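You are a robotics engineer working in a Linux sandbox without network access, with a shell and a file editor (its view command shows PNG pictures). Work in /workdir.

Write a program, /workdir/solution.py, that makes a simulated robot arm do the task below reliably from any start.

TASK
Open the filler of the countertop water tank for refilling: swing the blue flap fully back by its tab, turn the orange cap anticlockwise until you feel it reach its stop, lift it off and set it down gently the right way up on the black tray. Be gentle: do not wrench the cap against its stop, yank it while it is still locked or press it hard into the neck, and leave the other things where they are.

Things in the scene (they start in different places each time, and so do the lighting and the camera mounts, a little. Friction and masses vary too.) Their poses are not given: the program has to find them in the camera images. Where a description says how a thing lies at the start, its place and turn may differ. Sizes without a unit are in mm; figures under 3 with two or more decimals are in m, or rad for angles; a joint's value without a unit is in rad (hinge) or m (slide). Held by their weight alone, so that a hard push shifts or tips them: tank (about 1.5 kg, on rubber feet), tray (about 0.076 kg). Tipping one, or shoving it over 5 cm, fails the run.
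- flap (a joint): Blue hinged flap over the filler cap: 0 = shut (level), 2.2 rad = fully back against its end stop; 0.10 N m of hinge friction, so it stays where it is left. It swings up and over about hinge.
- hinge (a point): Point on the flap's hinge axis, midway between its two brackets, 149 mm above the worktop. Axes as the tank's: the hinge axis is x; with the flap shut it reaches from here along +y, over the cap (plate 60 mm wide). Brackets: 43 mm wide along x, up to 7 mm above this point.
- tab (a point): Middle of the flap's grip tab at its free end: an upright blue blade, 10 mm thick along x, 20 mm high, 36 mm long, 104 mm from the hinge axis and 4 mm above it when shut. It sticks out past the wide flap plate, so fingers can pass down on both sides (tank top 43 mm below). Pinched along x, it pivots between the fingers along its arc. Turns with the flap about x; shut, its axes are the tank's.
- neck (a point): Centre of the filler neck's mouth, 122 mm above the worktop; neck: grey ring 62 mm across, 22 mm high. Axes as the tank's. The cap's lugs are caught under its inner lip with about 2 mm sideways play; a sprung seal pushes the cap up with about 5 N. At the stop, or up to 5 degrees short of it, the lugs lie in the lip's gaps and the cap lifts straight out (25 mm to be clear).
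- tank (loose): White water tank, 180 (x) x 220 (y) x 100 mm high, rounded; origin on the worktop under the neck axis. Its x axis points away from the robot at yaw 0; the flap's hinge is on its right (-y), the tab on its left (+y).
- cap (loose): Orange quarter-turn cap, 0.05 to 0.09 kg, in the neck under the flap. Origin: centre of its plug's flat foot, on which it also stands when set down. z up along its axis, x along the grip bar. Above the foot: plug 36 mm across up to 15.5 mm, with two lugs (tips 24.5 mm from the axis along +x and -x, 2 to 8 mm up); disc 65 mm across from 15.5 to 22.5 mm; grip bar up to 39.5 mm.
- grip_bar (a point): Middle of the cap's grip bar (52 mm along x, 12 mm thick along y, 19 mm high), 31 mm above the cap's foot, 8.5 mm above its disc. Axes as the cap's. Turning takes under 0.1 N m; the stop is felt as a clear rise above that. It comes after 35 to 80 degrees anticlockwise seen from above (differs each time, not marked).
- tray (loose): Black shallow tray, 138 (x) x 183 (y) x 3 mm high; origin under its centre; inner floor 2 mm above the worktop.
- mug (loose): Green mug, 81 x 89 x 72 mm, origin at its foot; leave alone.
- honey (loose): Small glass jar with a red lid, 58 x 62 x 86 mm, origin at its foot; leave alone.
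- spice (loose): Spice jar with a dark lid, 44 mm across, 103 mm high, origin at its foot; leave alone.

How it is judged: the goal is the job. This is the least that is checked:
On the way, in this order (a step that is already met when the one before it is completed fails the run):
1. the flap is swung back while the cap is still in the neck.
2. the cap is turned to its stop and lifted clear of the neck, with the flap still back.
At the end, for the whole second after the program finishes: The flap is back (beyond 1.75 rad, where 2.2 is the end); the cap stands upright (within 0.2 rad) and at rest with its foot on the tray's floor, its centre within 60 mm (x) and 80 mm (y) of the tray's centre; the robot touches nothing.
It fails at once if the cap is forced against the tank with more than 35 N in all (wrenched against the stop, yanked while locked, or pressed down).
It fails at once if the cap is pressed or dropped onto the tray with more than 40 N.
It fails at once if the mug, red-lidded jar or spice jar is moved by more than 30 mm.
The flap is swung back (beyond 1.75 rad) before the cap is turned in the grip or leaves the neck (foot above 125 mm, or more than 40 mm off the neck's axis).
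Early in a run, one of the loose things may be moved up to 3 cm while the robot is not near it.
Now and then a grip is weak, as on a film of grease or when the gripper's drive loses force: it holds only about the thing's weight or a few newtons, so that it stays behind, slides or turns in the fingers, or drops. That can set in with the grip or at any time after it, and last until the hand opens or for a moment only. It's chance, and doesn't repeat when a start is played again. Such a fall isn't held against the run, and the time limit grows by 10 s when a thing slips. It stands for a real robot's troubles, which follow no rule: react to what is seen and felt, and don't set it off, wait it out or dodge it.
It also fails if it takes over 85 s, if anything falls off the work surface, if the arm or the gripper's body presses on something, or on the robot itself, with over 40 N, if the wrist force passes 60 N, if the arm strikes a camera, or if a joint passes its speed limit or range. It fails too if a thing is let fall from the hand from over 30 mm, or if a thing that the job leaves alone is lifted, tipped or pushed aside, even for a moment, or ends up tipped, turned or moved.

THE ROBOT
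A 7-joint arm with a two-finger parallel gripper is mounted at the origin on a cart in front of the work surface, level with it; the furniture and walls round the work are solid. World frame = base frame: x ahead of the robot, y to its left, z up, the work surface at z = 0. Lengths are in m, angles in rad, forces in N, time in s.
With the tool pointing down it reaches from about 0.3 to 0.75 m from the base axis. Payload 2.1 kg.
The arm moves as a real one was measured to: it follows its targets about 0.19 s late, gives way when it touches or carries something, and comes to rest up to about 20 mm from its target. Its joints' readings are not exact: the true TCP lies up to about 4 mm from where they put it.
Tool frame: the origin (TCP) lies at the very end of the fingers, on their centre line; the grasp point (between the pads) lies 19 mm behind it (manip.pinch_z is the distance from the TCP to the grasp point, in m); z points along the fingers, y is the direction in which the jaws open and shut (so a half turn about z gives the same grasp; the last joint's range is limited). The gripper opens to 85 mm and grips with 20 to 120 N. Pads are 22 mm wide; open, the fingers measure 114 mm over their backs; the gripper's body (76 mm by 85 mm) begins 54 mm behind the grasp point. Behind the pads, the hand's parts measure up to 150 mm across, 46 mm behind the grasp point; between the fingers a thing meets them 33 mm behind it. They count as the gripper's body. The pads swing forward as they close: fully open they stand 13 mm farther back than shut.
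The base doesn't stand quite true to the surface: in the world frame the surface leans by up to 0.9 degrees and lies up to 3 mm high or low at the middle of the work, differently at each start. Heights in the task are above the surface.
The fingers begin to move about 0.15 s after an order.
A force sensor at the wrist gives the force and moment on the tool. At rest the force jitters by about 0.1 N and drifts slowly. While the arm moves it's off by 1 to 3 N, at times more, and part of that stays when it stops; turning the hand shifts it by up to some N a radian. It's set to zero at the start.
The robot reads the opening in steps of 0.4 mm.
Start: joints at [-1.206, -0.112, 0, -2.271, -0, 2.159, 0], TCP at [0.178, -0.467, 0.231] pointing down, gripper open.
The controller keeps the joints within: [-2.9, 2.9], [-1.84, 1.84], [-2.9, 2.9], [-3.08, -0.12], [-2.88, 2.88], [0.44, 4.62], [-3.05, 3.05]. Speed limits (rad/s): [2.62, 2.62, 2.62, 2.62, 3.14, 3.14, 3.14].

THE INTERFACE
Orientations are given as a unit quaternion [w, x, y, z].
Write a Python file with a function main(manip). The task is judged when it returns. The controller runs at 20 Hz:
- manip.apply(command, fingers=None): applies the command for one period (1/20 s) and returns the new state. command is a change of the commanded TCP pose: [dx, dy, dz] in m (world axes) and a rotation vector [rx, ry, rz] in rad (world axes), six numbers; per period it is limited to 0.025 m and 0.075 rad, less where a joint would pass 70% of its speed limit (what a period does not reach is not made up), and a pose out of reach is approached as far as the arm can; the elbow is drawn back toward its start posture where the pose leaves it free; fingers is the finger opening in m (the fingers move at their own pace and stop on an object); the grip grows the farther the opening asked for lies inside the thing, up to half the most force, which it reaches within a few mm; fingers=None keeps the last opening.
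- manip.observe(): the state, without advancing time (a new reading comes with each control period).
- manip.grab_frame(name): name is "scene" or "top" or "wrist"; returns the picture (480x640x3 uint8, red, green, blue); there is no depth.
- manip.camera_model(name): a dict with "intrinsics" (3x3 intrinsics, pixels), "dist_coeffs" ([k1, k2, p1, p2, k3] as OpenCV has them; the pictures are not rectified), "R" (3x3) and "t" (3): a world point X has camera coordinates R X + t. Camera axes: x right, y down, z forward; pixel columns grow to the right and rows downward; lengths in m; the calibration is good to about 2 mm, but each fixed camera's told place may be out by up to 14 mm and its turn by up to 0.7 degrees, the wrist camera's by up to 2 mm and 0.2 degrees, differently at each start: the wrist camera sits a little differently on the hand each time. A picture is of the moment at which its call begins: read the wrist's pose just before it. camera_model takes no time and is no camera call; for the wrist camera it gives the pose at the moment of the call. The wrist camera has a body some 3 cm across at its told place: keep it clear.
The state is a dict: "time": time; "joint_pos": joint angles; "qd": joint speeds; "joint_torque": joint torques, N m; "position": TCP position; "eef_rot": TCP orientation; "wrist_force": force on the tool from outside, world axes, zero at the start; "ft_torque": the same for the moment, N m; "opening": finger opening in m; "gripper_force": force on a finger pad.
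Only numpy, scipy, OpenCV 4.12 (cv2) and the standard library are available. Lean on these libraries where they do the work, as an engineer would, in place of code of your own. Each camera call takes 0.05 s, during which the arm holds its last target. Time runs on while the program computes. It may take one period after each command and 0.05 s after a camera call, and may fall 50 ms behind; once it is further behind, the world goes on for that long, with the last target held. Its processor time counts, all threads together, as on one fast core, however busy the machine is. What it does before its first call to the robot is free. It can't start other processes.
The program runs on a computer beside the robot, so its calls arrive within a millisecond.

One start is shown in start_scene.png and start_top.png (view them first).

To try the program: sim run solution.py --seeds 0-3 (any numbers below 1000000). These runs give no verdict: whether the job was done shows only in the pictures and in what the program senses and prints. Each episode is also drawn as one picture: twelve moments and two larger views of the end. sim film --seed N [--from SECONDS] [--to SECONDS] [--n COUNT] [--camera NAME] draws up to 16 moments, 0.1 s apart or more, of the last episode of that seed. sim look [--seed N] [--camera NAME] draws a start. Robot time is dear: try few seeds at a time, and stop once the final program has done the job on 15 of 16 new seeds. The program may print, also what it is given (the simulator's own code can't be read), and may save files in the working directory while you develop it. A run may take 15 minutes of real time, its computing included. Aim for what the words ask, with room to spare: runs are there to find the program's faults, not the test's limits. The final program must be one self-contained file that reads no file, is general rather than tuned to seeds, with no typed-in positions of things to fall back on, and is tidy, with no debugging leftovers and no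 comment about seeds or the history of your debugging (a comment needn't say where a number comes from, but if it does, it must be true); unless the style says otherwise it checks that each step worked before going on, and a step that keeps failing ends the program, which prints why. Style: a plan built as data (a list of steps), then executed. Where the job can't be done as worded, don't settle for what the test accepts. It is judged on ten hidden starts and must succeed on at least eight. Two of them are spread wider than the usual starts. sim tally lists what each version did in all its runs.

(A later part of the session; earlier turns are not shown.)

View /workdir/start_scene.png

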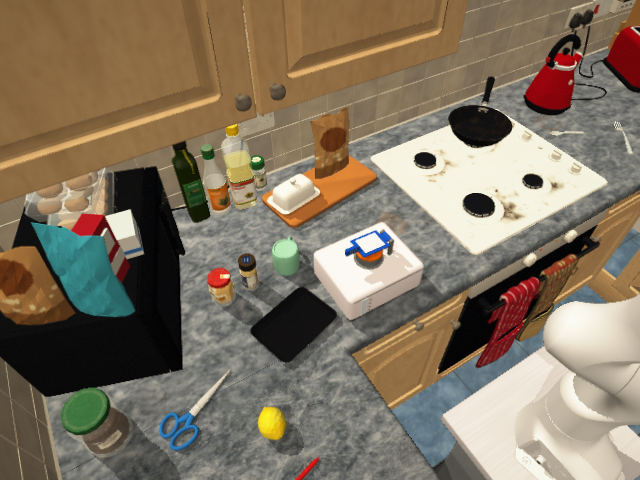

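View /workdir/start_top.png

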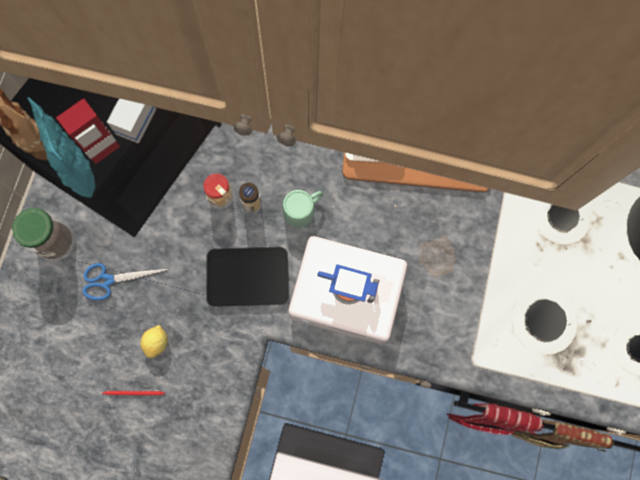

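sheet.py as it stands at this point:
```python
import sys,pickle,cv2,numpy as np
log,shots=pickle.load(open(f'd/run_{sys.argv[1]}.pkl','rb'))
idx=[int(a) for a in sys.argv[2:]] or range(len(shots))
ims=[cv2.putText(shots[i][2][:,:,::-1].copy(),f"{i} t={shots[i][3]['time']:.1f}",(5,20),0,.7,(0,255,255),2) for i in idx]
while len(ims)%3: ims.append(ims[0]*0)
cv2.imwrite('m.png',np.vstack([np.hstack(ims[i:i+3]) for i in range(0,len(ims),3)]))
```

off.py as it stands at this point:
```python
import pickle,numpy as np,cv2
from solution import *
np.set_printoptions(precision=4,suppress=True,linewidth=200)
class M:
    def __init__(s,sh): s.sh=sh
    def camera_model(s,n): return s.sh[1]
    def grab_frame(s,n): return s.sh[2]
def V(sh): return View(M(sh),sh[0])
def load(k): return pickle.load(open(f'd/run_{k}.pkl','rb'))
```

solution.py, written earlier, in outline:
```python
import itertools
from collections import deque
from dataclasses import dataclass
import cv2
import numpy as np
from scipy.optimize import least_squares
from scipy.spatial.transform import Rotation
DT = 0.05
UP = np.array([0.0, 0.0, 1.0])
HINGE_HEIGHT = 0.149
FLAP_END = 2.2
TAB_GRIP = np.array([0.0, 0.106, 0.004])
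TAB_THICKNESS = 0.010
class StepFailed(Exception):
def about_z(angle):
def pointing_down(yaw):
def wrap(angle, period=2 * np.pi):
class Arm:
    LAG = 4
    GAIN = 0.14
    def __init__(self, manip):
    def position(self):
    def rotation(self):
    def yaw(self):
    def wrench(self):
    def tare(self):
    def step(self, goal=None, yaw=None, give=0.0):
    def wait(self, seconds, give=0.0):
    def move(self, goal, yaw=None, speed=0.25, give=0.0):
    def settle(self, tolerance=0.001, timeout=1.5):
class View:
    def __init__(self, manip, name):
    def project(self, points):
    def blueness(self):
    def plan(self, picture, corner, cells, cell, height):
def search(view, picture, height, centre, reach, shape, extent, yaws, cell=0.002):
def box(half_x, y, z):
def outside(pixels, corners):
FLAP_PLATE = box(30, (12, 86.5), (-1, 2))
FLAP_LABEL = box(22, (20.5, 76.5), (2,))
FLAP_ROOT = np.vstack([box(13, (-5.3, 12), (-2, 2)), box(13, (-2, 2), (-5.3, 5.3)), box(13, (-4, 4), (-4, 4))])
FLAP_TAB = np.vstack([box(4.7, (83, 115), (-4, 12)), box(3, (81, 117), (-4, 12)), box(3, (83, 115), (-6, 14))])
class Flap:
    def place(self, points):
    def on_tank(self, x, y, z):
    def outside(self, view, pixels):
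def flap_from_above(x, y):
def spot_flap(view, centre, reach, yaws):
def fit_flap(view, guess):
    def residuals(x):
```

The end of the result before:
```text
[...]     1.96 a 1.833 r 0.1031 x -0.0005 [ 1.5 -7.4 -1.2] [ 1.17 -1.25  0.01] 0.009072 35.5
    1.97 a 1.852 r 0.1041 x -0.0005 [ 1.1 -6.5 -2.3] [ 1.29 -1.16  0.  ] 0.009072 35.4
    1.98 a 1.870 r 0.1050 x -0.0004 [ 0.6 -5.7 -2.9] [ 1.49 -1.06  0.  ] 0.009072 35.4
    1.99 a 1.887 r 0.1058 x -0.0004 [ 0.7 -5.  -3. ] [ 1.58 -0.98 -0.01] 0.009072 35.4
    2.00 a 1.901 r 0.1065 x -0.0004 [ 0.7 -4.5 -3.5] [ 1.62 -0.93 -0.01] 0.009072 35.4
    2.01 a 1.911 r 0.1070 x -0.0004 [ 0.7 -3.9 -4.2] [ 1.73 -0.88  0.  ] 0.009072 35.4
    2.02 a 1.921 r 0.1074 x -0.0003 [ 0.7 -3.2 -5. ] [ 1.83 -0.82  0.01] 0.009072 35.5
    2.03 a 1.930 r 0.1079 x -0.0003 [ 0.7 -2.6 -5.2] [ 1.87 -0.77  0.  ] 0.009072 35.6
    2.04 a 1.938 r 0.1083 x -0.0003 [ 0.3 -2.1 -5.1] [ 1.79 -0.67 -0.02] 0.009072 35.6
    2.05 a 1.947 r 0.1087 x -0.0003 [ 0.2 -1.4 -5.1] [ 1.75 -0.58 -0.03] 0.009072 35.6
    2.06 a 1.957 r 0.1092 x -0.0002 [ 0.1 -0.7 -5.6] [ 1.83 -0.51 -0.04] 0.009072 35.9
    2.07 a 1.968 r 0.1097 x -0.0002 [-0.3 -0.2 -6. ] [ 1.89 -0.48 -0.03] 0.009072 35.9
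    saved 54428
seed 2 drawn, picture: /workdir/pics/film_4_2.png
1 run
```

```bash
cd /workdir; python3 sheet.py 54428
```

View /workdir/m.png

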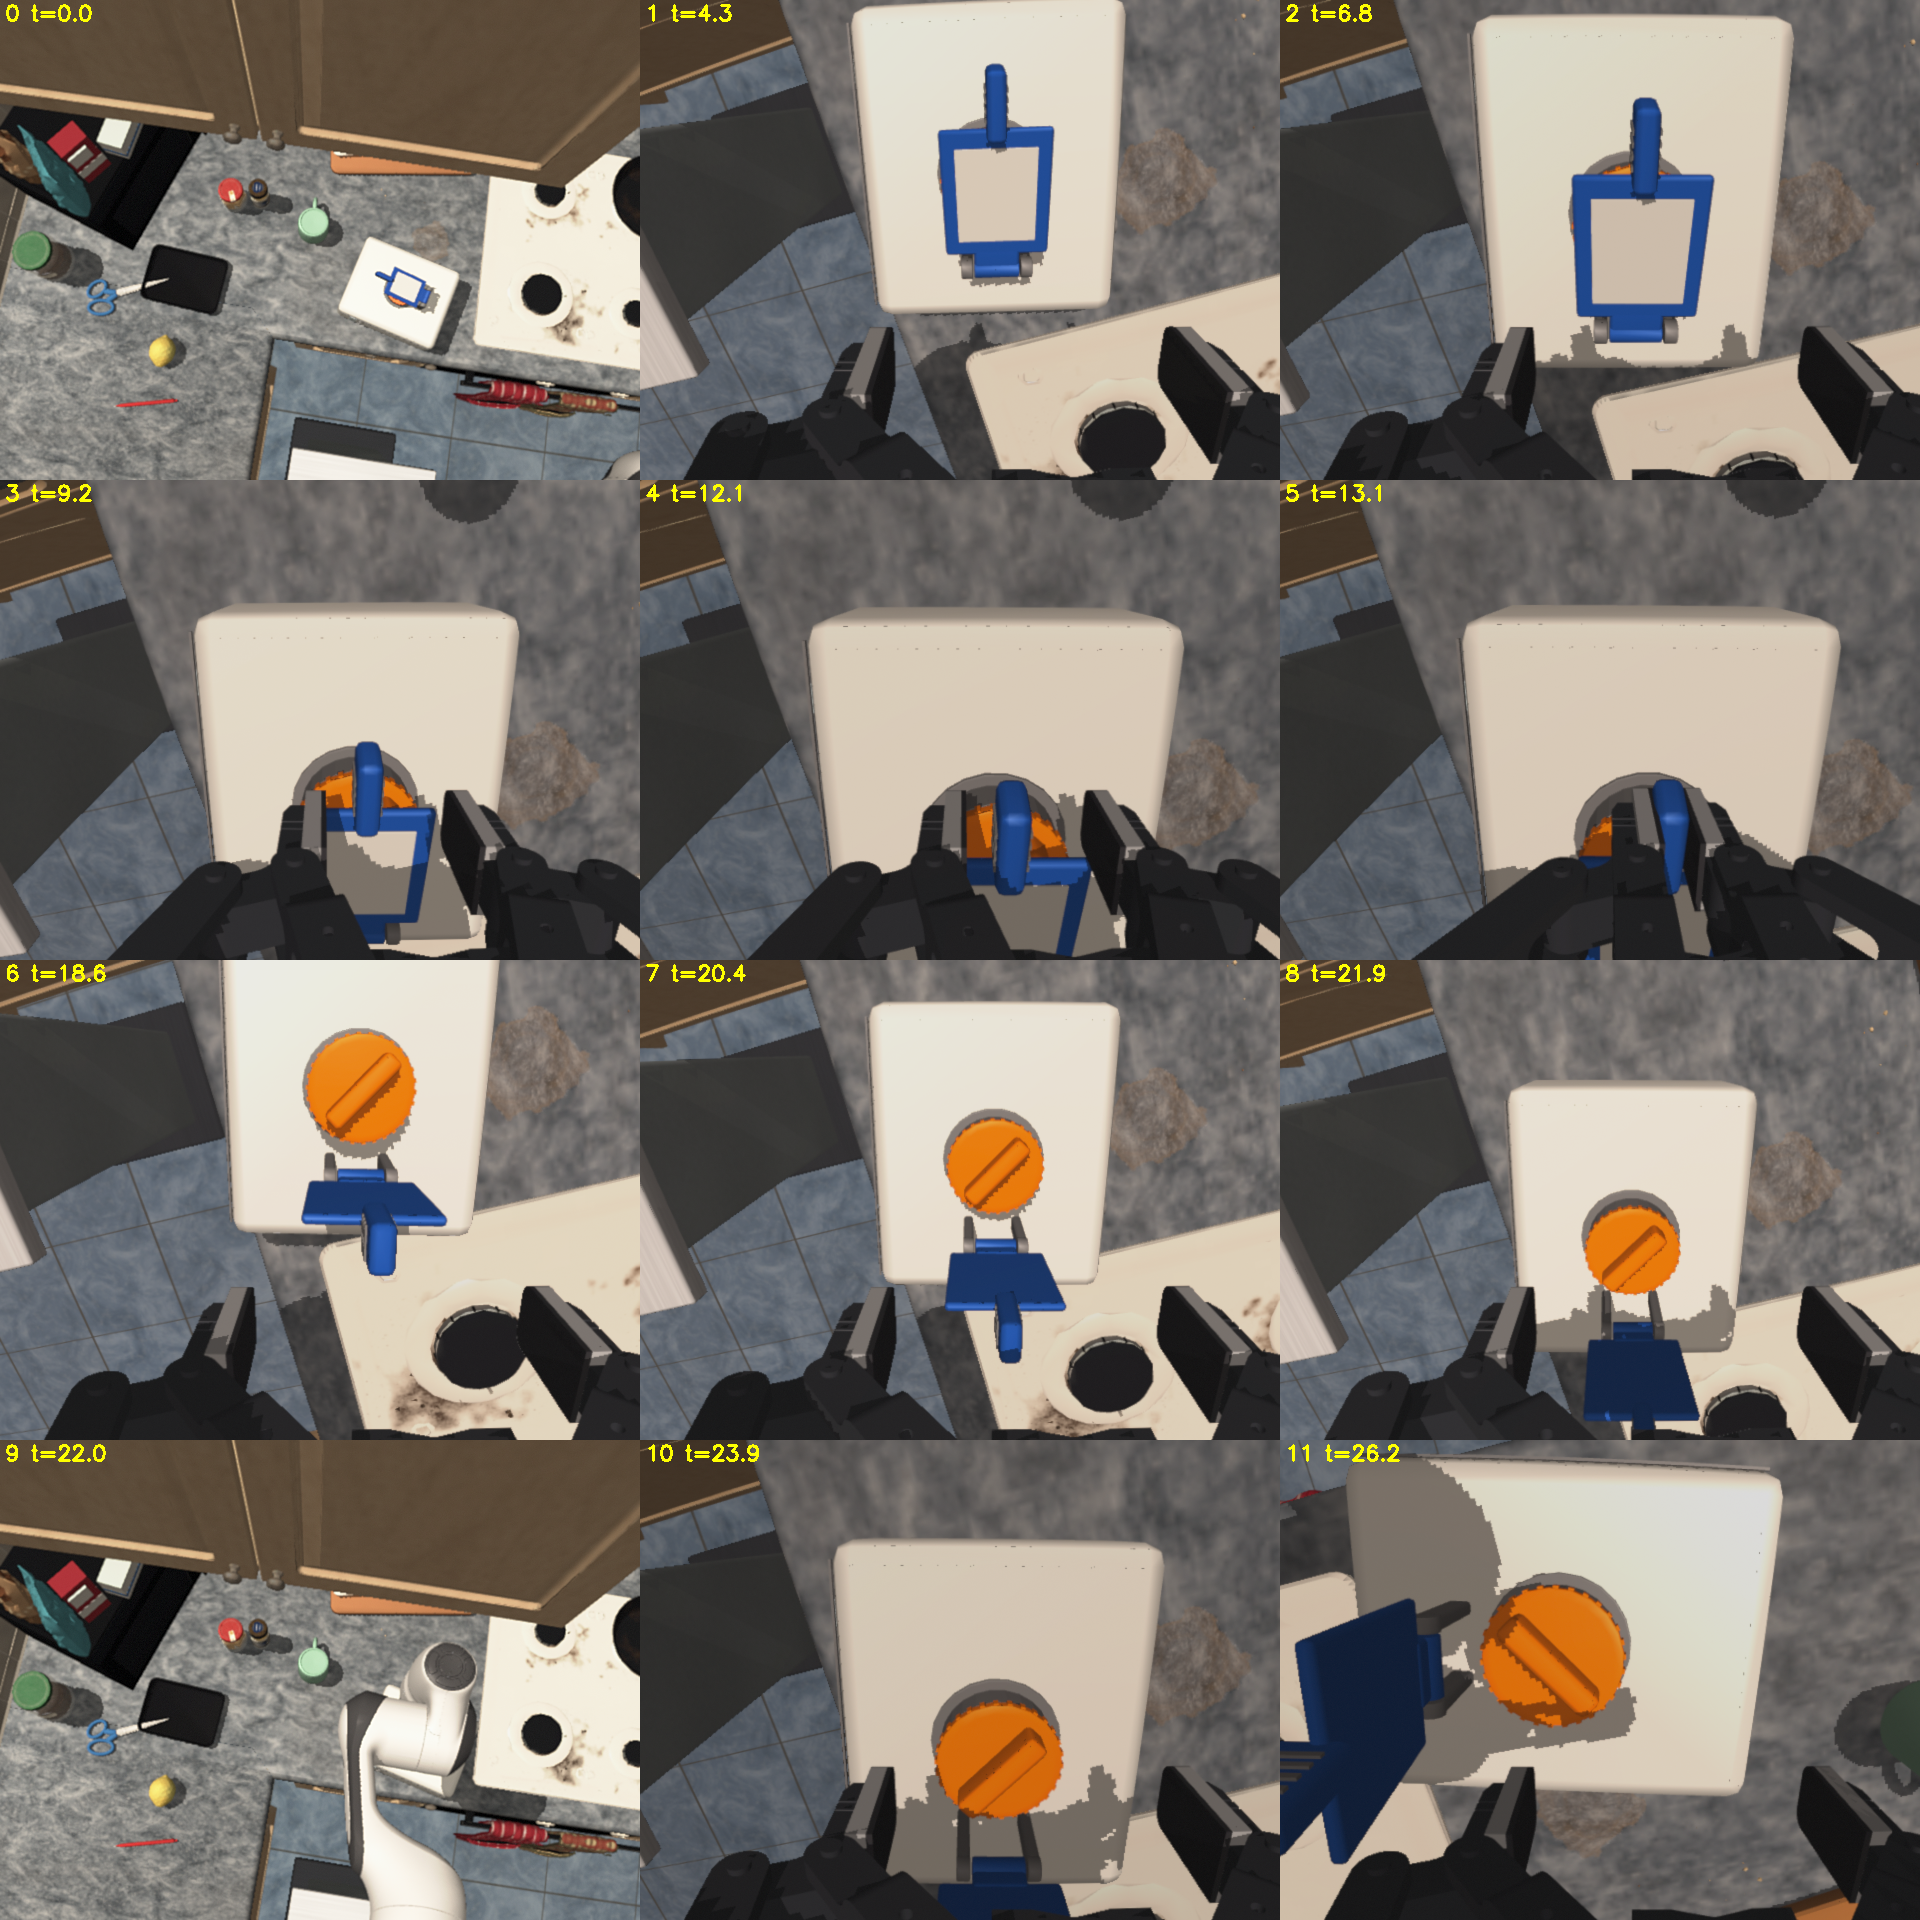

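```bash
cd /workdir; cat > an3.py <<'E'
from off import *
import solution as S
log,shots=load(54428)
f0=Flap(np.array([0.5076,-0.0673,0.1479]),-.2608,.2166)
for s,c,fi in log:
    if 13<s['time']<17.3 and int(round(s['time']*20))%3==0:
        if 'b' not in dir(): pass
        b=[x[0] for x in log if 11.8<x[0]['time']<12.1]; F=s['wrist_force']-np.mean([x['wrist_force'] for x in b],0); T=s['ft_torque']-np.mean([x['ft_torque'] for x in b],0)
        R=Rotation.from_quat(np.roll(s['eef_rot'],-1)); p=s['position']-R.apply([0,0,.1734])
        print(round(s['time'],2),about_z(.26).apply(T+np.cross(p-f0.hinge,F)),s['gripper_force'])
for s,c,fi in log:
    if 9.2<s['time']<13.1 and int(round(s['time']*20))%3==0: print(round(s['time'],2),s['position']-f0.place(TAB_GRIP)+.01*UP,s['opening'],s['gripper_force'])
def edge(v,g):
    mask=(v.blueness()>.1).astype(np.uint8); cs,_=cv2.findContours(mask,cv2.RETR_LIST,cv2.CHAIN_APPROX_NONE)
    p=np.vstack([c for c in cs if len(c)>30]).reshape(-1,2); return p[np.abs(g.outside(v,p))<8][::2]
W=[]
for i,a in((1,.21),(2,.21),(6,1.95),(7,1.95),(8,1.95)):
    v=V(shots[i]); g=fit_flap(v,Flap(f0.hinge,f0.yaw,a)); W.append((v,edge(v,g),a>1))
def setd(d):
    py0,py1,pz0,pz1,ly0,ly1,br,tx,ty1,tz0,tz1,pw=d
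    S.FLAP_PLATE=box(pw,(py0,py1),(pz0,pz1)); S.FLAP_LABEL=box(22,(ly0,ly1),(pz1,))
    S.FLAP_ROOT=np.vstack([box(13,(-br,py0),(-2,2)),box(13,(-2,2),(-br,br)),box(13,(-.75*br,.75*br),(-.75*br,.75*br))])
    S.FLAP_TAB=np.vstack([box(tx,(ty1-34,ty1-2),(tz0+2,tz1-2)),box(3,(ty1-36,ty1),(tz0+2,tz1-2)),box(3,(ty1-34,ty1-2),(tz0,tz1))])
d0=np.array([12,86.5,-1,2,20.5,76.5,5.3,4.7,117,-6,14,30])
def r(z):
    setd(z[6:18]); o=z[18:].reshape(-1,3)
    return np.concatenate([Flap(z[:3]+o[k],z[3],z[4+op]).outside(v,p)+.5 for k,(v,p,op) in enumerate(W)]+[(z[6:18]-d0)*.5,o.ravel()/.0002])
q=least_squares(r,np.r_[f0.hinge,f0.yaw,.21,1.95,d0,np.zeros(15)],loss='cauchy',x_scale=np.r_[[.001]*3,[.01]*3,[1]*12,[.001]*15]); print(q.x,np.median(abs(q.fun)))
H=Flap(q.x[:3],q.x[3],0)
a=np.linspace(0,2*np.pi,40,endpoint=False)
def disc(r): return np.array([[r*np.cos(t),r*np.sin(t),z] for t in a for z in(-.0065,-.0005)])
W=[]
for i in(6,7,8,10,11):
    v=V(shots[i]); R,G,B=cv2.split(v.image); m=((R-B)/(R+B+20)>.4).astype(np.uint8)
    c=max(cv2.findContours(m,cv2.RETR_EXTERNAL,cv2.CHAIN_APPROX_NONE)[0],key=cv2.contourArea).reshape(-1,2); W.append((v,c))
q=least_squares(lambda z:np.concatenate([outside(c,v.project(disc(z[3])+z[:3]))+.5 for v,c in W]),np.r_[H.on_tank(0,.048,-.02),.032],x_scale=.001,loss='cauchy'); print(q.x,about_z(-H.yaw).apply(q.x[:3]-H.hinge))
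out=[]
for v,c in W:
    k=least_squares(lambda z:outside(c,v.project(disc(q.x[3])+z))+.5,q.x[:3],x_scale=.001,loss='cauchy'); print(k.x)
    p=v.plan(v.image,k.x[:2]-.04,(320,320),.00025,k.x[2]+.017); p[160]=p[:,160]=0; 
    g=np.log(v.plan(v.image.sum(2),k.x[:2]-.04,(320,320),.00025,k.x[2]+.017)); g=cv2.GaussianBlur(g,(0,0),2); m=np.hypot(*np.gradient(g))*8000
    out.append(np.vstack([p[:,:,::-1],np.dstack([m]*3)]))
cv2.imwrite('m.png',np.hstack(out))
E
python3 an3.py
```

View /workdir/m.png

```text
13.05 [-0.1397 -0.3121  0.2487] 35.93763828277588
13.2 [-0.1242 -0.3107  0.2903] 35.90027153491974
13.35 [-0.1483 -0.2383  0.3333] 35.54078936576843
13.5 [-0.0544  0.0102  0.3457] 35.19729673862457
13.65 [ 0.0212 -0.0563  0.3386] 35.17710328102112
13.8 [ 0.067  -0.1918  0.3258] 35.15167236328125
13.95 [-0.0781 -0.2409  0.2227] 35.071393847465515
14.1 [0.0206 0.0016 0.0602] 35.54171868941921
14.25 [ 0.0298 -0.2486  0.0977] 37.34129035510705
14.4 [ 0.0578 -0.205   0.1219] 35.16980767250061
14.55 [ 0.0367 -0.5172  0.1855] 35.14225244522095
14.7 [ 0.0569 -0.3197  0.1327] 35.02119541168213
14.85 [ 0.0507 -0.3803  0.1082] 34.87386345863342
15.0 [ 0.1793 -0.422   0.1054] 34.787689447402954
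15.15 [ 0.1277 -0.384   0.116 ] 34.611074924468994
15.3 [ 0.2378 -0.434   0.1904] 34.689475893974304
15.45 [ 0.4827 -0.3203  0.1788] 34.72091495990753
15.6 [ 0.5983 -0.5526  0.1734] 34.963082671165466
15.75 [ 0.4298 -0.6693  0.1909] 35.41680335998535
15.9 [ 0.4351 -0.4833  0.0763] 35.437824726104736
16.05 [ 0.539  -0.4978  0.0563] 35.45702040195465
16.2 [ 0.5724 -0.3399  0.0066] 35.37258446216583
16.35 [ 0.4739 -0.1116  0.0331] 35.487327575683594
16.5 [ 0.4156 -0.0061 -0.0285] 35.636361837387085
16.65 [ 0.3737 -0.0723 -0.0655] 36.03824079036713
16.8 [-0.0236 -0.1833 -0.046 ] 0.0
16.95 [0.1094 0.0521 0.0119] 0.0
17.1 [-0.08   -0.0324 -0.0096] 0.0
17.25 [-0.0338 -0.0099 -0.005 ] 0.0
9.45 [-0.0006 -0.0005  0.0356] 0.040068 0.0
9.6 [-0.001  -0.0007  0.0345] 0.040068 0.0
9.75 [-0.002  -0.0008  0.0312] 0.040068 0.0
9.9 [-0.0038 -0.0009  0.0255] 0.040068 0.0
10.05 [-0.0047 -0.0007  0.017 ] 0.040068 0.0
10.2 [-0.0039 -0.0004  0.0071] 0.040068 0.0
10.35 [-0.003  -0.0003 -0.0012] 0.040068 0.0
10.5 [-0.0028 -0.0003 -0.0053] 0.040068 0.0
10.65 [-0.0026 -0.0003 -0.0055] 0.040068 0.0
10.8 [-0.0013 -0.0001 -0.0044] 0.040068 0.0
10.95 [ 0.0006  0.     -0.0027] 0.040068 0.0
11.1 [ 0.0021  0.     -0.0013] 0.040068 0.0
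11.25 [ 0.0029  0.     -0.0006] 0.040068 0.0
11.4 [ 0.003  -0.     -0.0006] 0.040068 0.0
11.55 [ 0.003  -0.0001 -0.0006] 0.040068 0.0
11.7 [ 0.003  -0.0001 -0.0006] 0.040068 0.0
11.85 [ 0.003  -0.0001 -0.0006] 0.040068 0.0
12.0 [ 0.0029 -0.0001 -0.0006] 0.040068 0.0
12.15 [ 0.0022 -0.0002 -0.0008] 0.040068 0.0
12.3 [ 0.0015 -0.0003 -0.0011] 0.03402 0.0
12.45 [-0.0006  0.0001 -0.0016] 0.011718000000000001 2.8854605555534363
12.6 [-0.0024  0.0008 -0.0018] 0.00945 36.023427844047546
12.75 [-0.0024  0.0007 -0.0017] 0.00945 36.00922465324402
12.9 [-0.0024  0.0007 -0.0017] 0.00945 35.97727596759796
13.05 [-0.0024  0.0007 -0.0017] 0.00945 35.93763828277588
fit [ 0.5083 -0.0679  0.1482 -0.261   0.2053] 0.3791467424728836
fit [ 0.5076 -0.0673  0.1479 -0.2608  0.2166] 0.5167853708452412
fit [ 0.5157 -0.0549  0.1545 -0.2878  2.1426] 1.6917787454543713
fit [ 0.4978 -0.1104  0.137  -0.2924  1.581 ] 0.8752384510013371
fit [ 0.5016 -0.0943  0.1683 -0.1035  1.4643] 0.5624785349107242
[  0.5073  -0.0683   0.1528  -0.261    0.2113   1.9739  13.7709  88.1548   1.0811   1.0811  21.8363  77.1856   2.2171   4.4027 118.1813  -6.6951  14.3291  29.3309   0.0007   0.      -0.       0.
   0.0007  -0.0011   0.003    0.004    0.      -0.0001  -0.0063  -0.      -0.0007  -0.0018   0.0036] 0.4079215893393098
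[ 0.5102 -0.0636  0.126   0.0327] [ 0.0016  0.0053 -0.0268]
[ 0.5112 -0.0643  0.1261]
[ 0.5108 -0.064   0.1265]
[ 0.5099 -0.0639  0.1254]
[ 0.5092 -0.0631  0.1266]
[ 0.5104 -0.0598  0.1264]
[ WARN:0@6.957] global loadsave.cpp:1063 imwrite_ Unsupported depth image for selected encoder is fallbacked to CV_8U.
```

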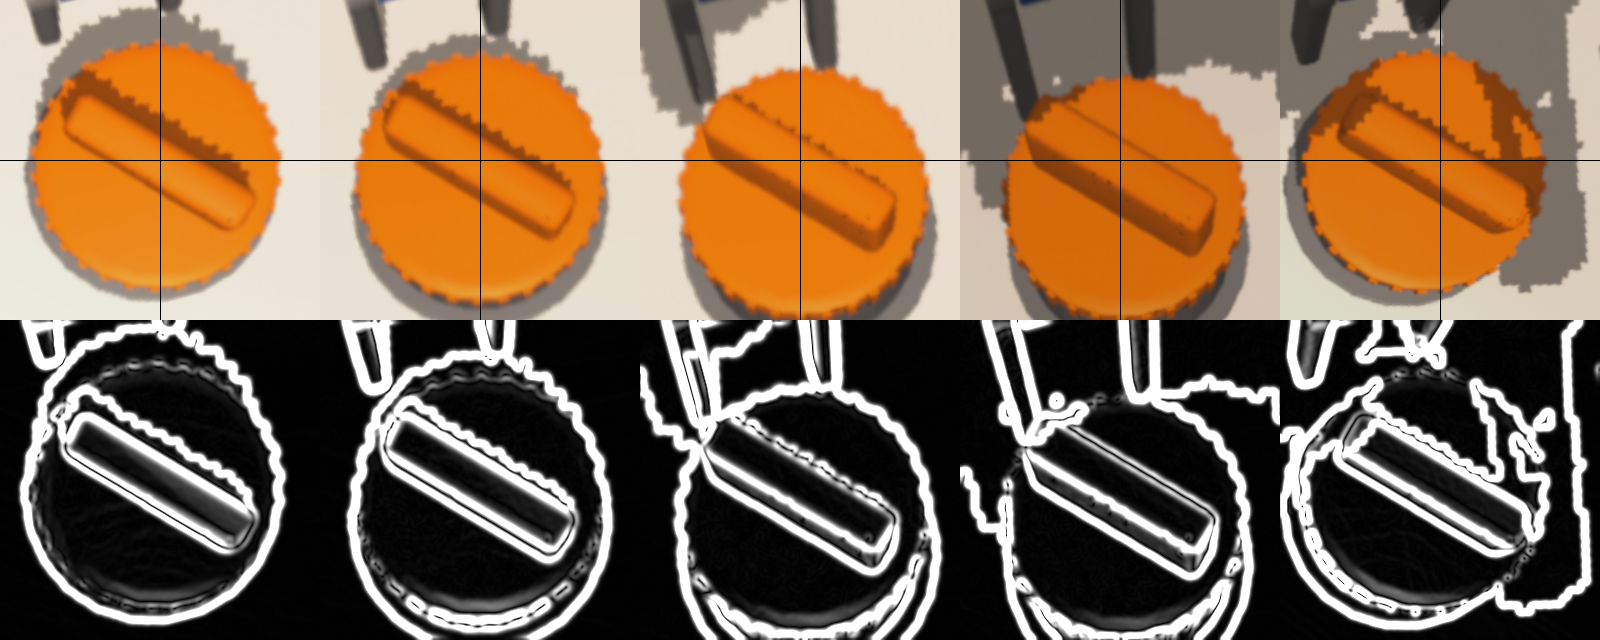

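```bash
cd /workdir; sim film --seed 2 --from 12.5 --to 17.5 --n 8 --camera top; cat > an4.py <<'E'
from off import *
log,shots=load(54428)
def kin(q):
    a=[0,0,0,.0825,-.0825,0,.088]; d=[.333,0,.316,0,.384,0,.107+.1734]; al=np.array([0,-1,1,1,-1,1,1])*np.pi/2
    T=np.eye(4); Z=[];P=[]
    for i in range(7):
        A=np.eye(4); A[:3,:3]=(Rotation.from_euler('x',al[i])*Rotation.from_euler('z',q[i])).as_matrix(); A[:3,3]=[a[i],-np.sin(al[i])*d[i],np.cos(al[i])*d[i]]; T=T@A
        Z.append(T[:3,2]);P.append(T[:3,3])
    Z=np.array(Z);P=np.array(P)
    return T,np.vstack([np.cross(Z,T[:3,3]-P).T,Z.T])
if __name__=='__main__':
  T,_=kin(np.array([-1.206,-0.112,0,-2.271,0,2.159,0])); p=T[:3,3].copy(); R=Rotation.from_matrix(T[:3,:3]); 
  img=np.full((1200,1600,3),255,np.uint8); rows=[]
  for s,c,f in log:
    p=p+c[:3]; R=Rotation.from_rotvec(c[3:])*R
    T,J=kin(s['joint_pos']); e=np.r_[p-s['position'],(R*Rotation.from_matrix(T[:3,:3]).inv()).as_rotvec()]
    rows.append((s['time'],np.linalg.pinv(J)@e,s['qd'],J))
  Kq=np.diag([40,30,50,25,35,25,10]);Kx=np.diag([400]*3+[15]*3);Dq=np.diag([4,6,5,5,3,2,1]);Dx=np.diag([37]*3+[2]*3)
  for k,(t,e,qd,J) in enumerate(rows[1:]):
    if 12.3<t<17 or t<4: continue
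    e=(e+rows[k][1])/2
    tau=(Kq+J.T@Kx@J)@e-(Dq+J.T@Dx@J)@qd
    for j in range(7):
        cv2.circle(img,(int(j%4*400+200+np.clip(qd[j]*1000,-190,190)),int(j//4*300+150-np.clip((e[j]-.17*qd[j])*4000,-145,145))),2,(255,0,0),-1)
        cv2.circle(img,(int(j%4*400+200+np.clip(qd[j]*1000,-190,190)),int(j//4*300+750-np.clip(tau[j]*50,-145,145))),2,(0,0,255),-1)
  img[150::300]=0; img[:,200::400]=0; img[::300]=128; cv2.imwrite('m.png',img)
E
python3 an4.py; ls -t pics | head -1
```

View /workdir/m.png

View /workdir/pics/film_4_2.png

```text
picture: /workdir/pics/part_0_2.png
part_0_2.png
```

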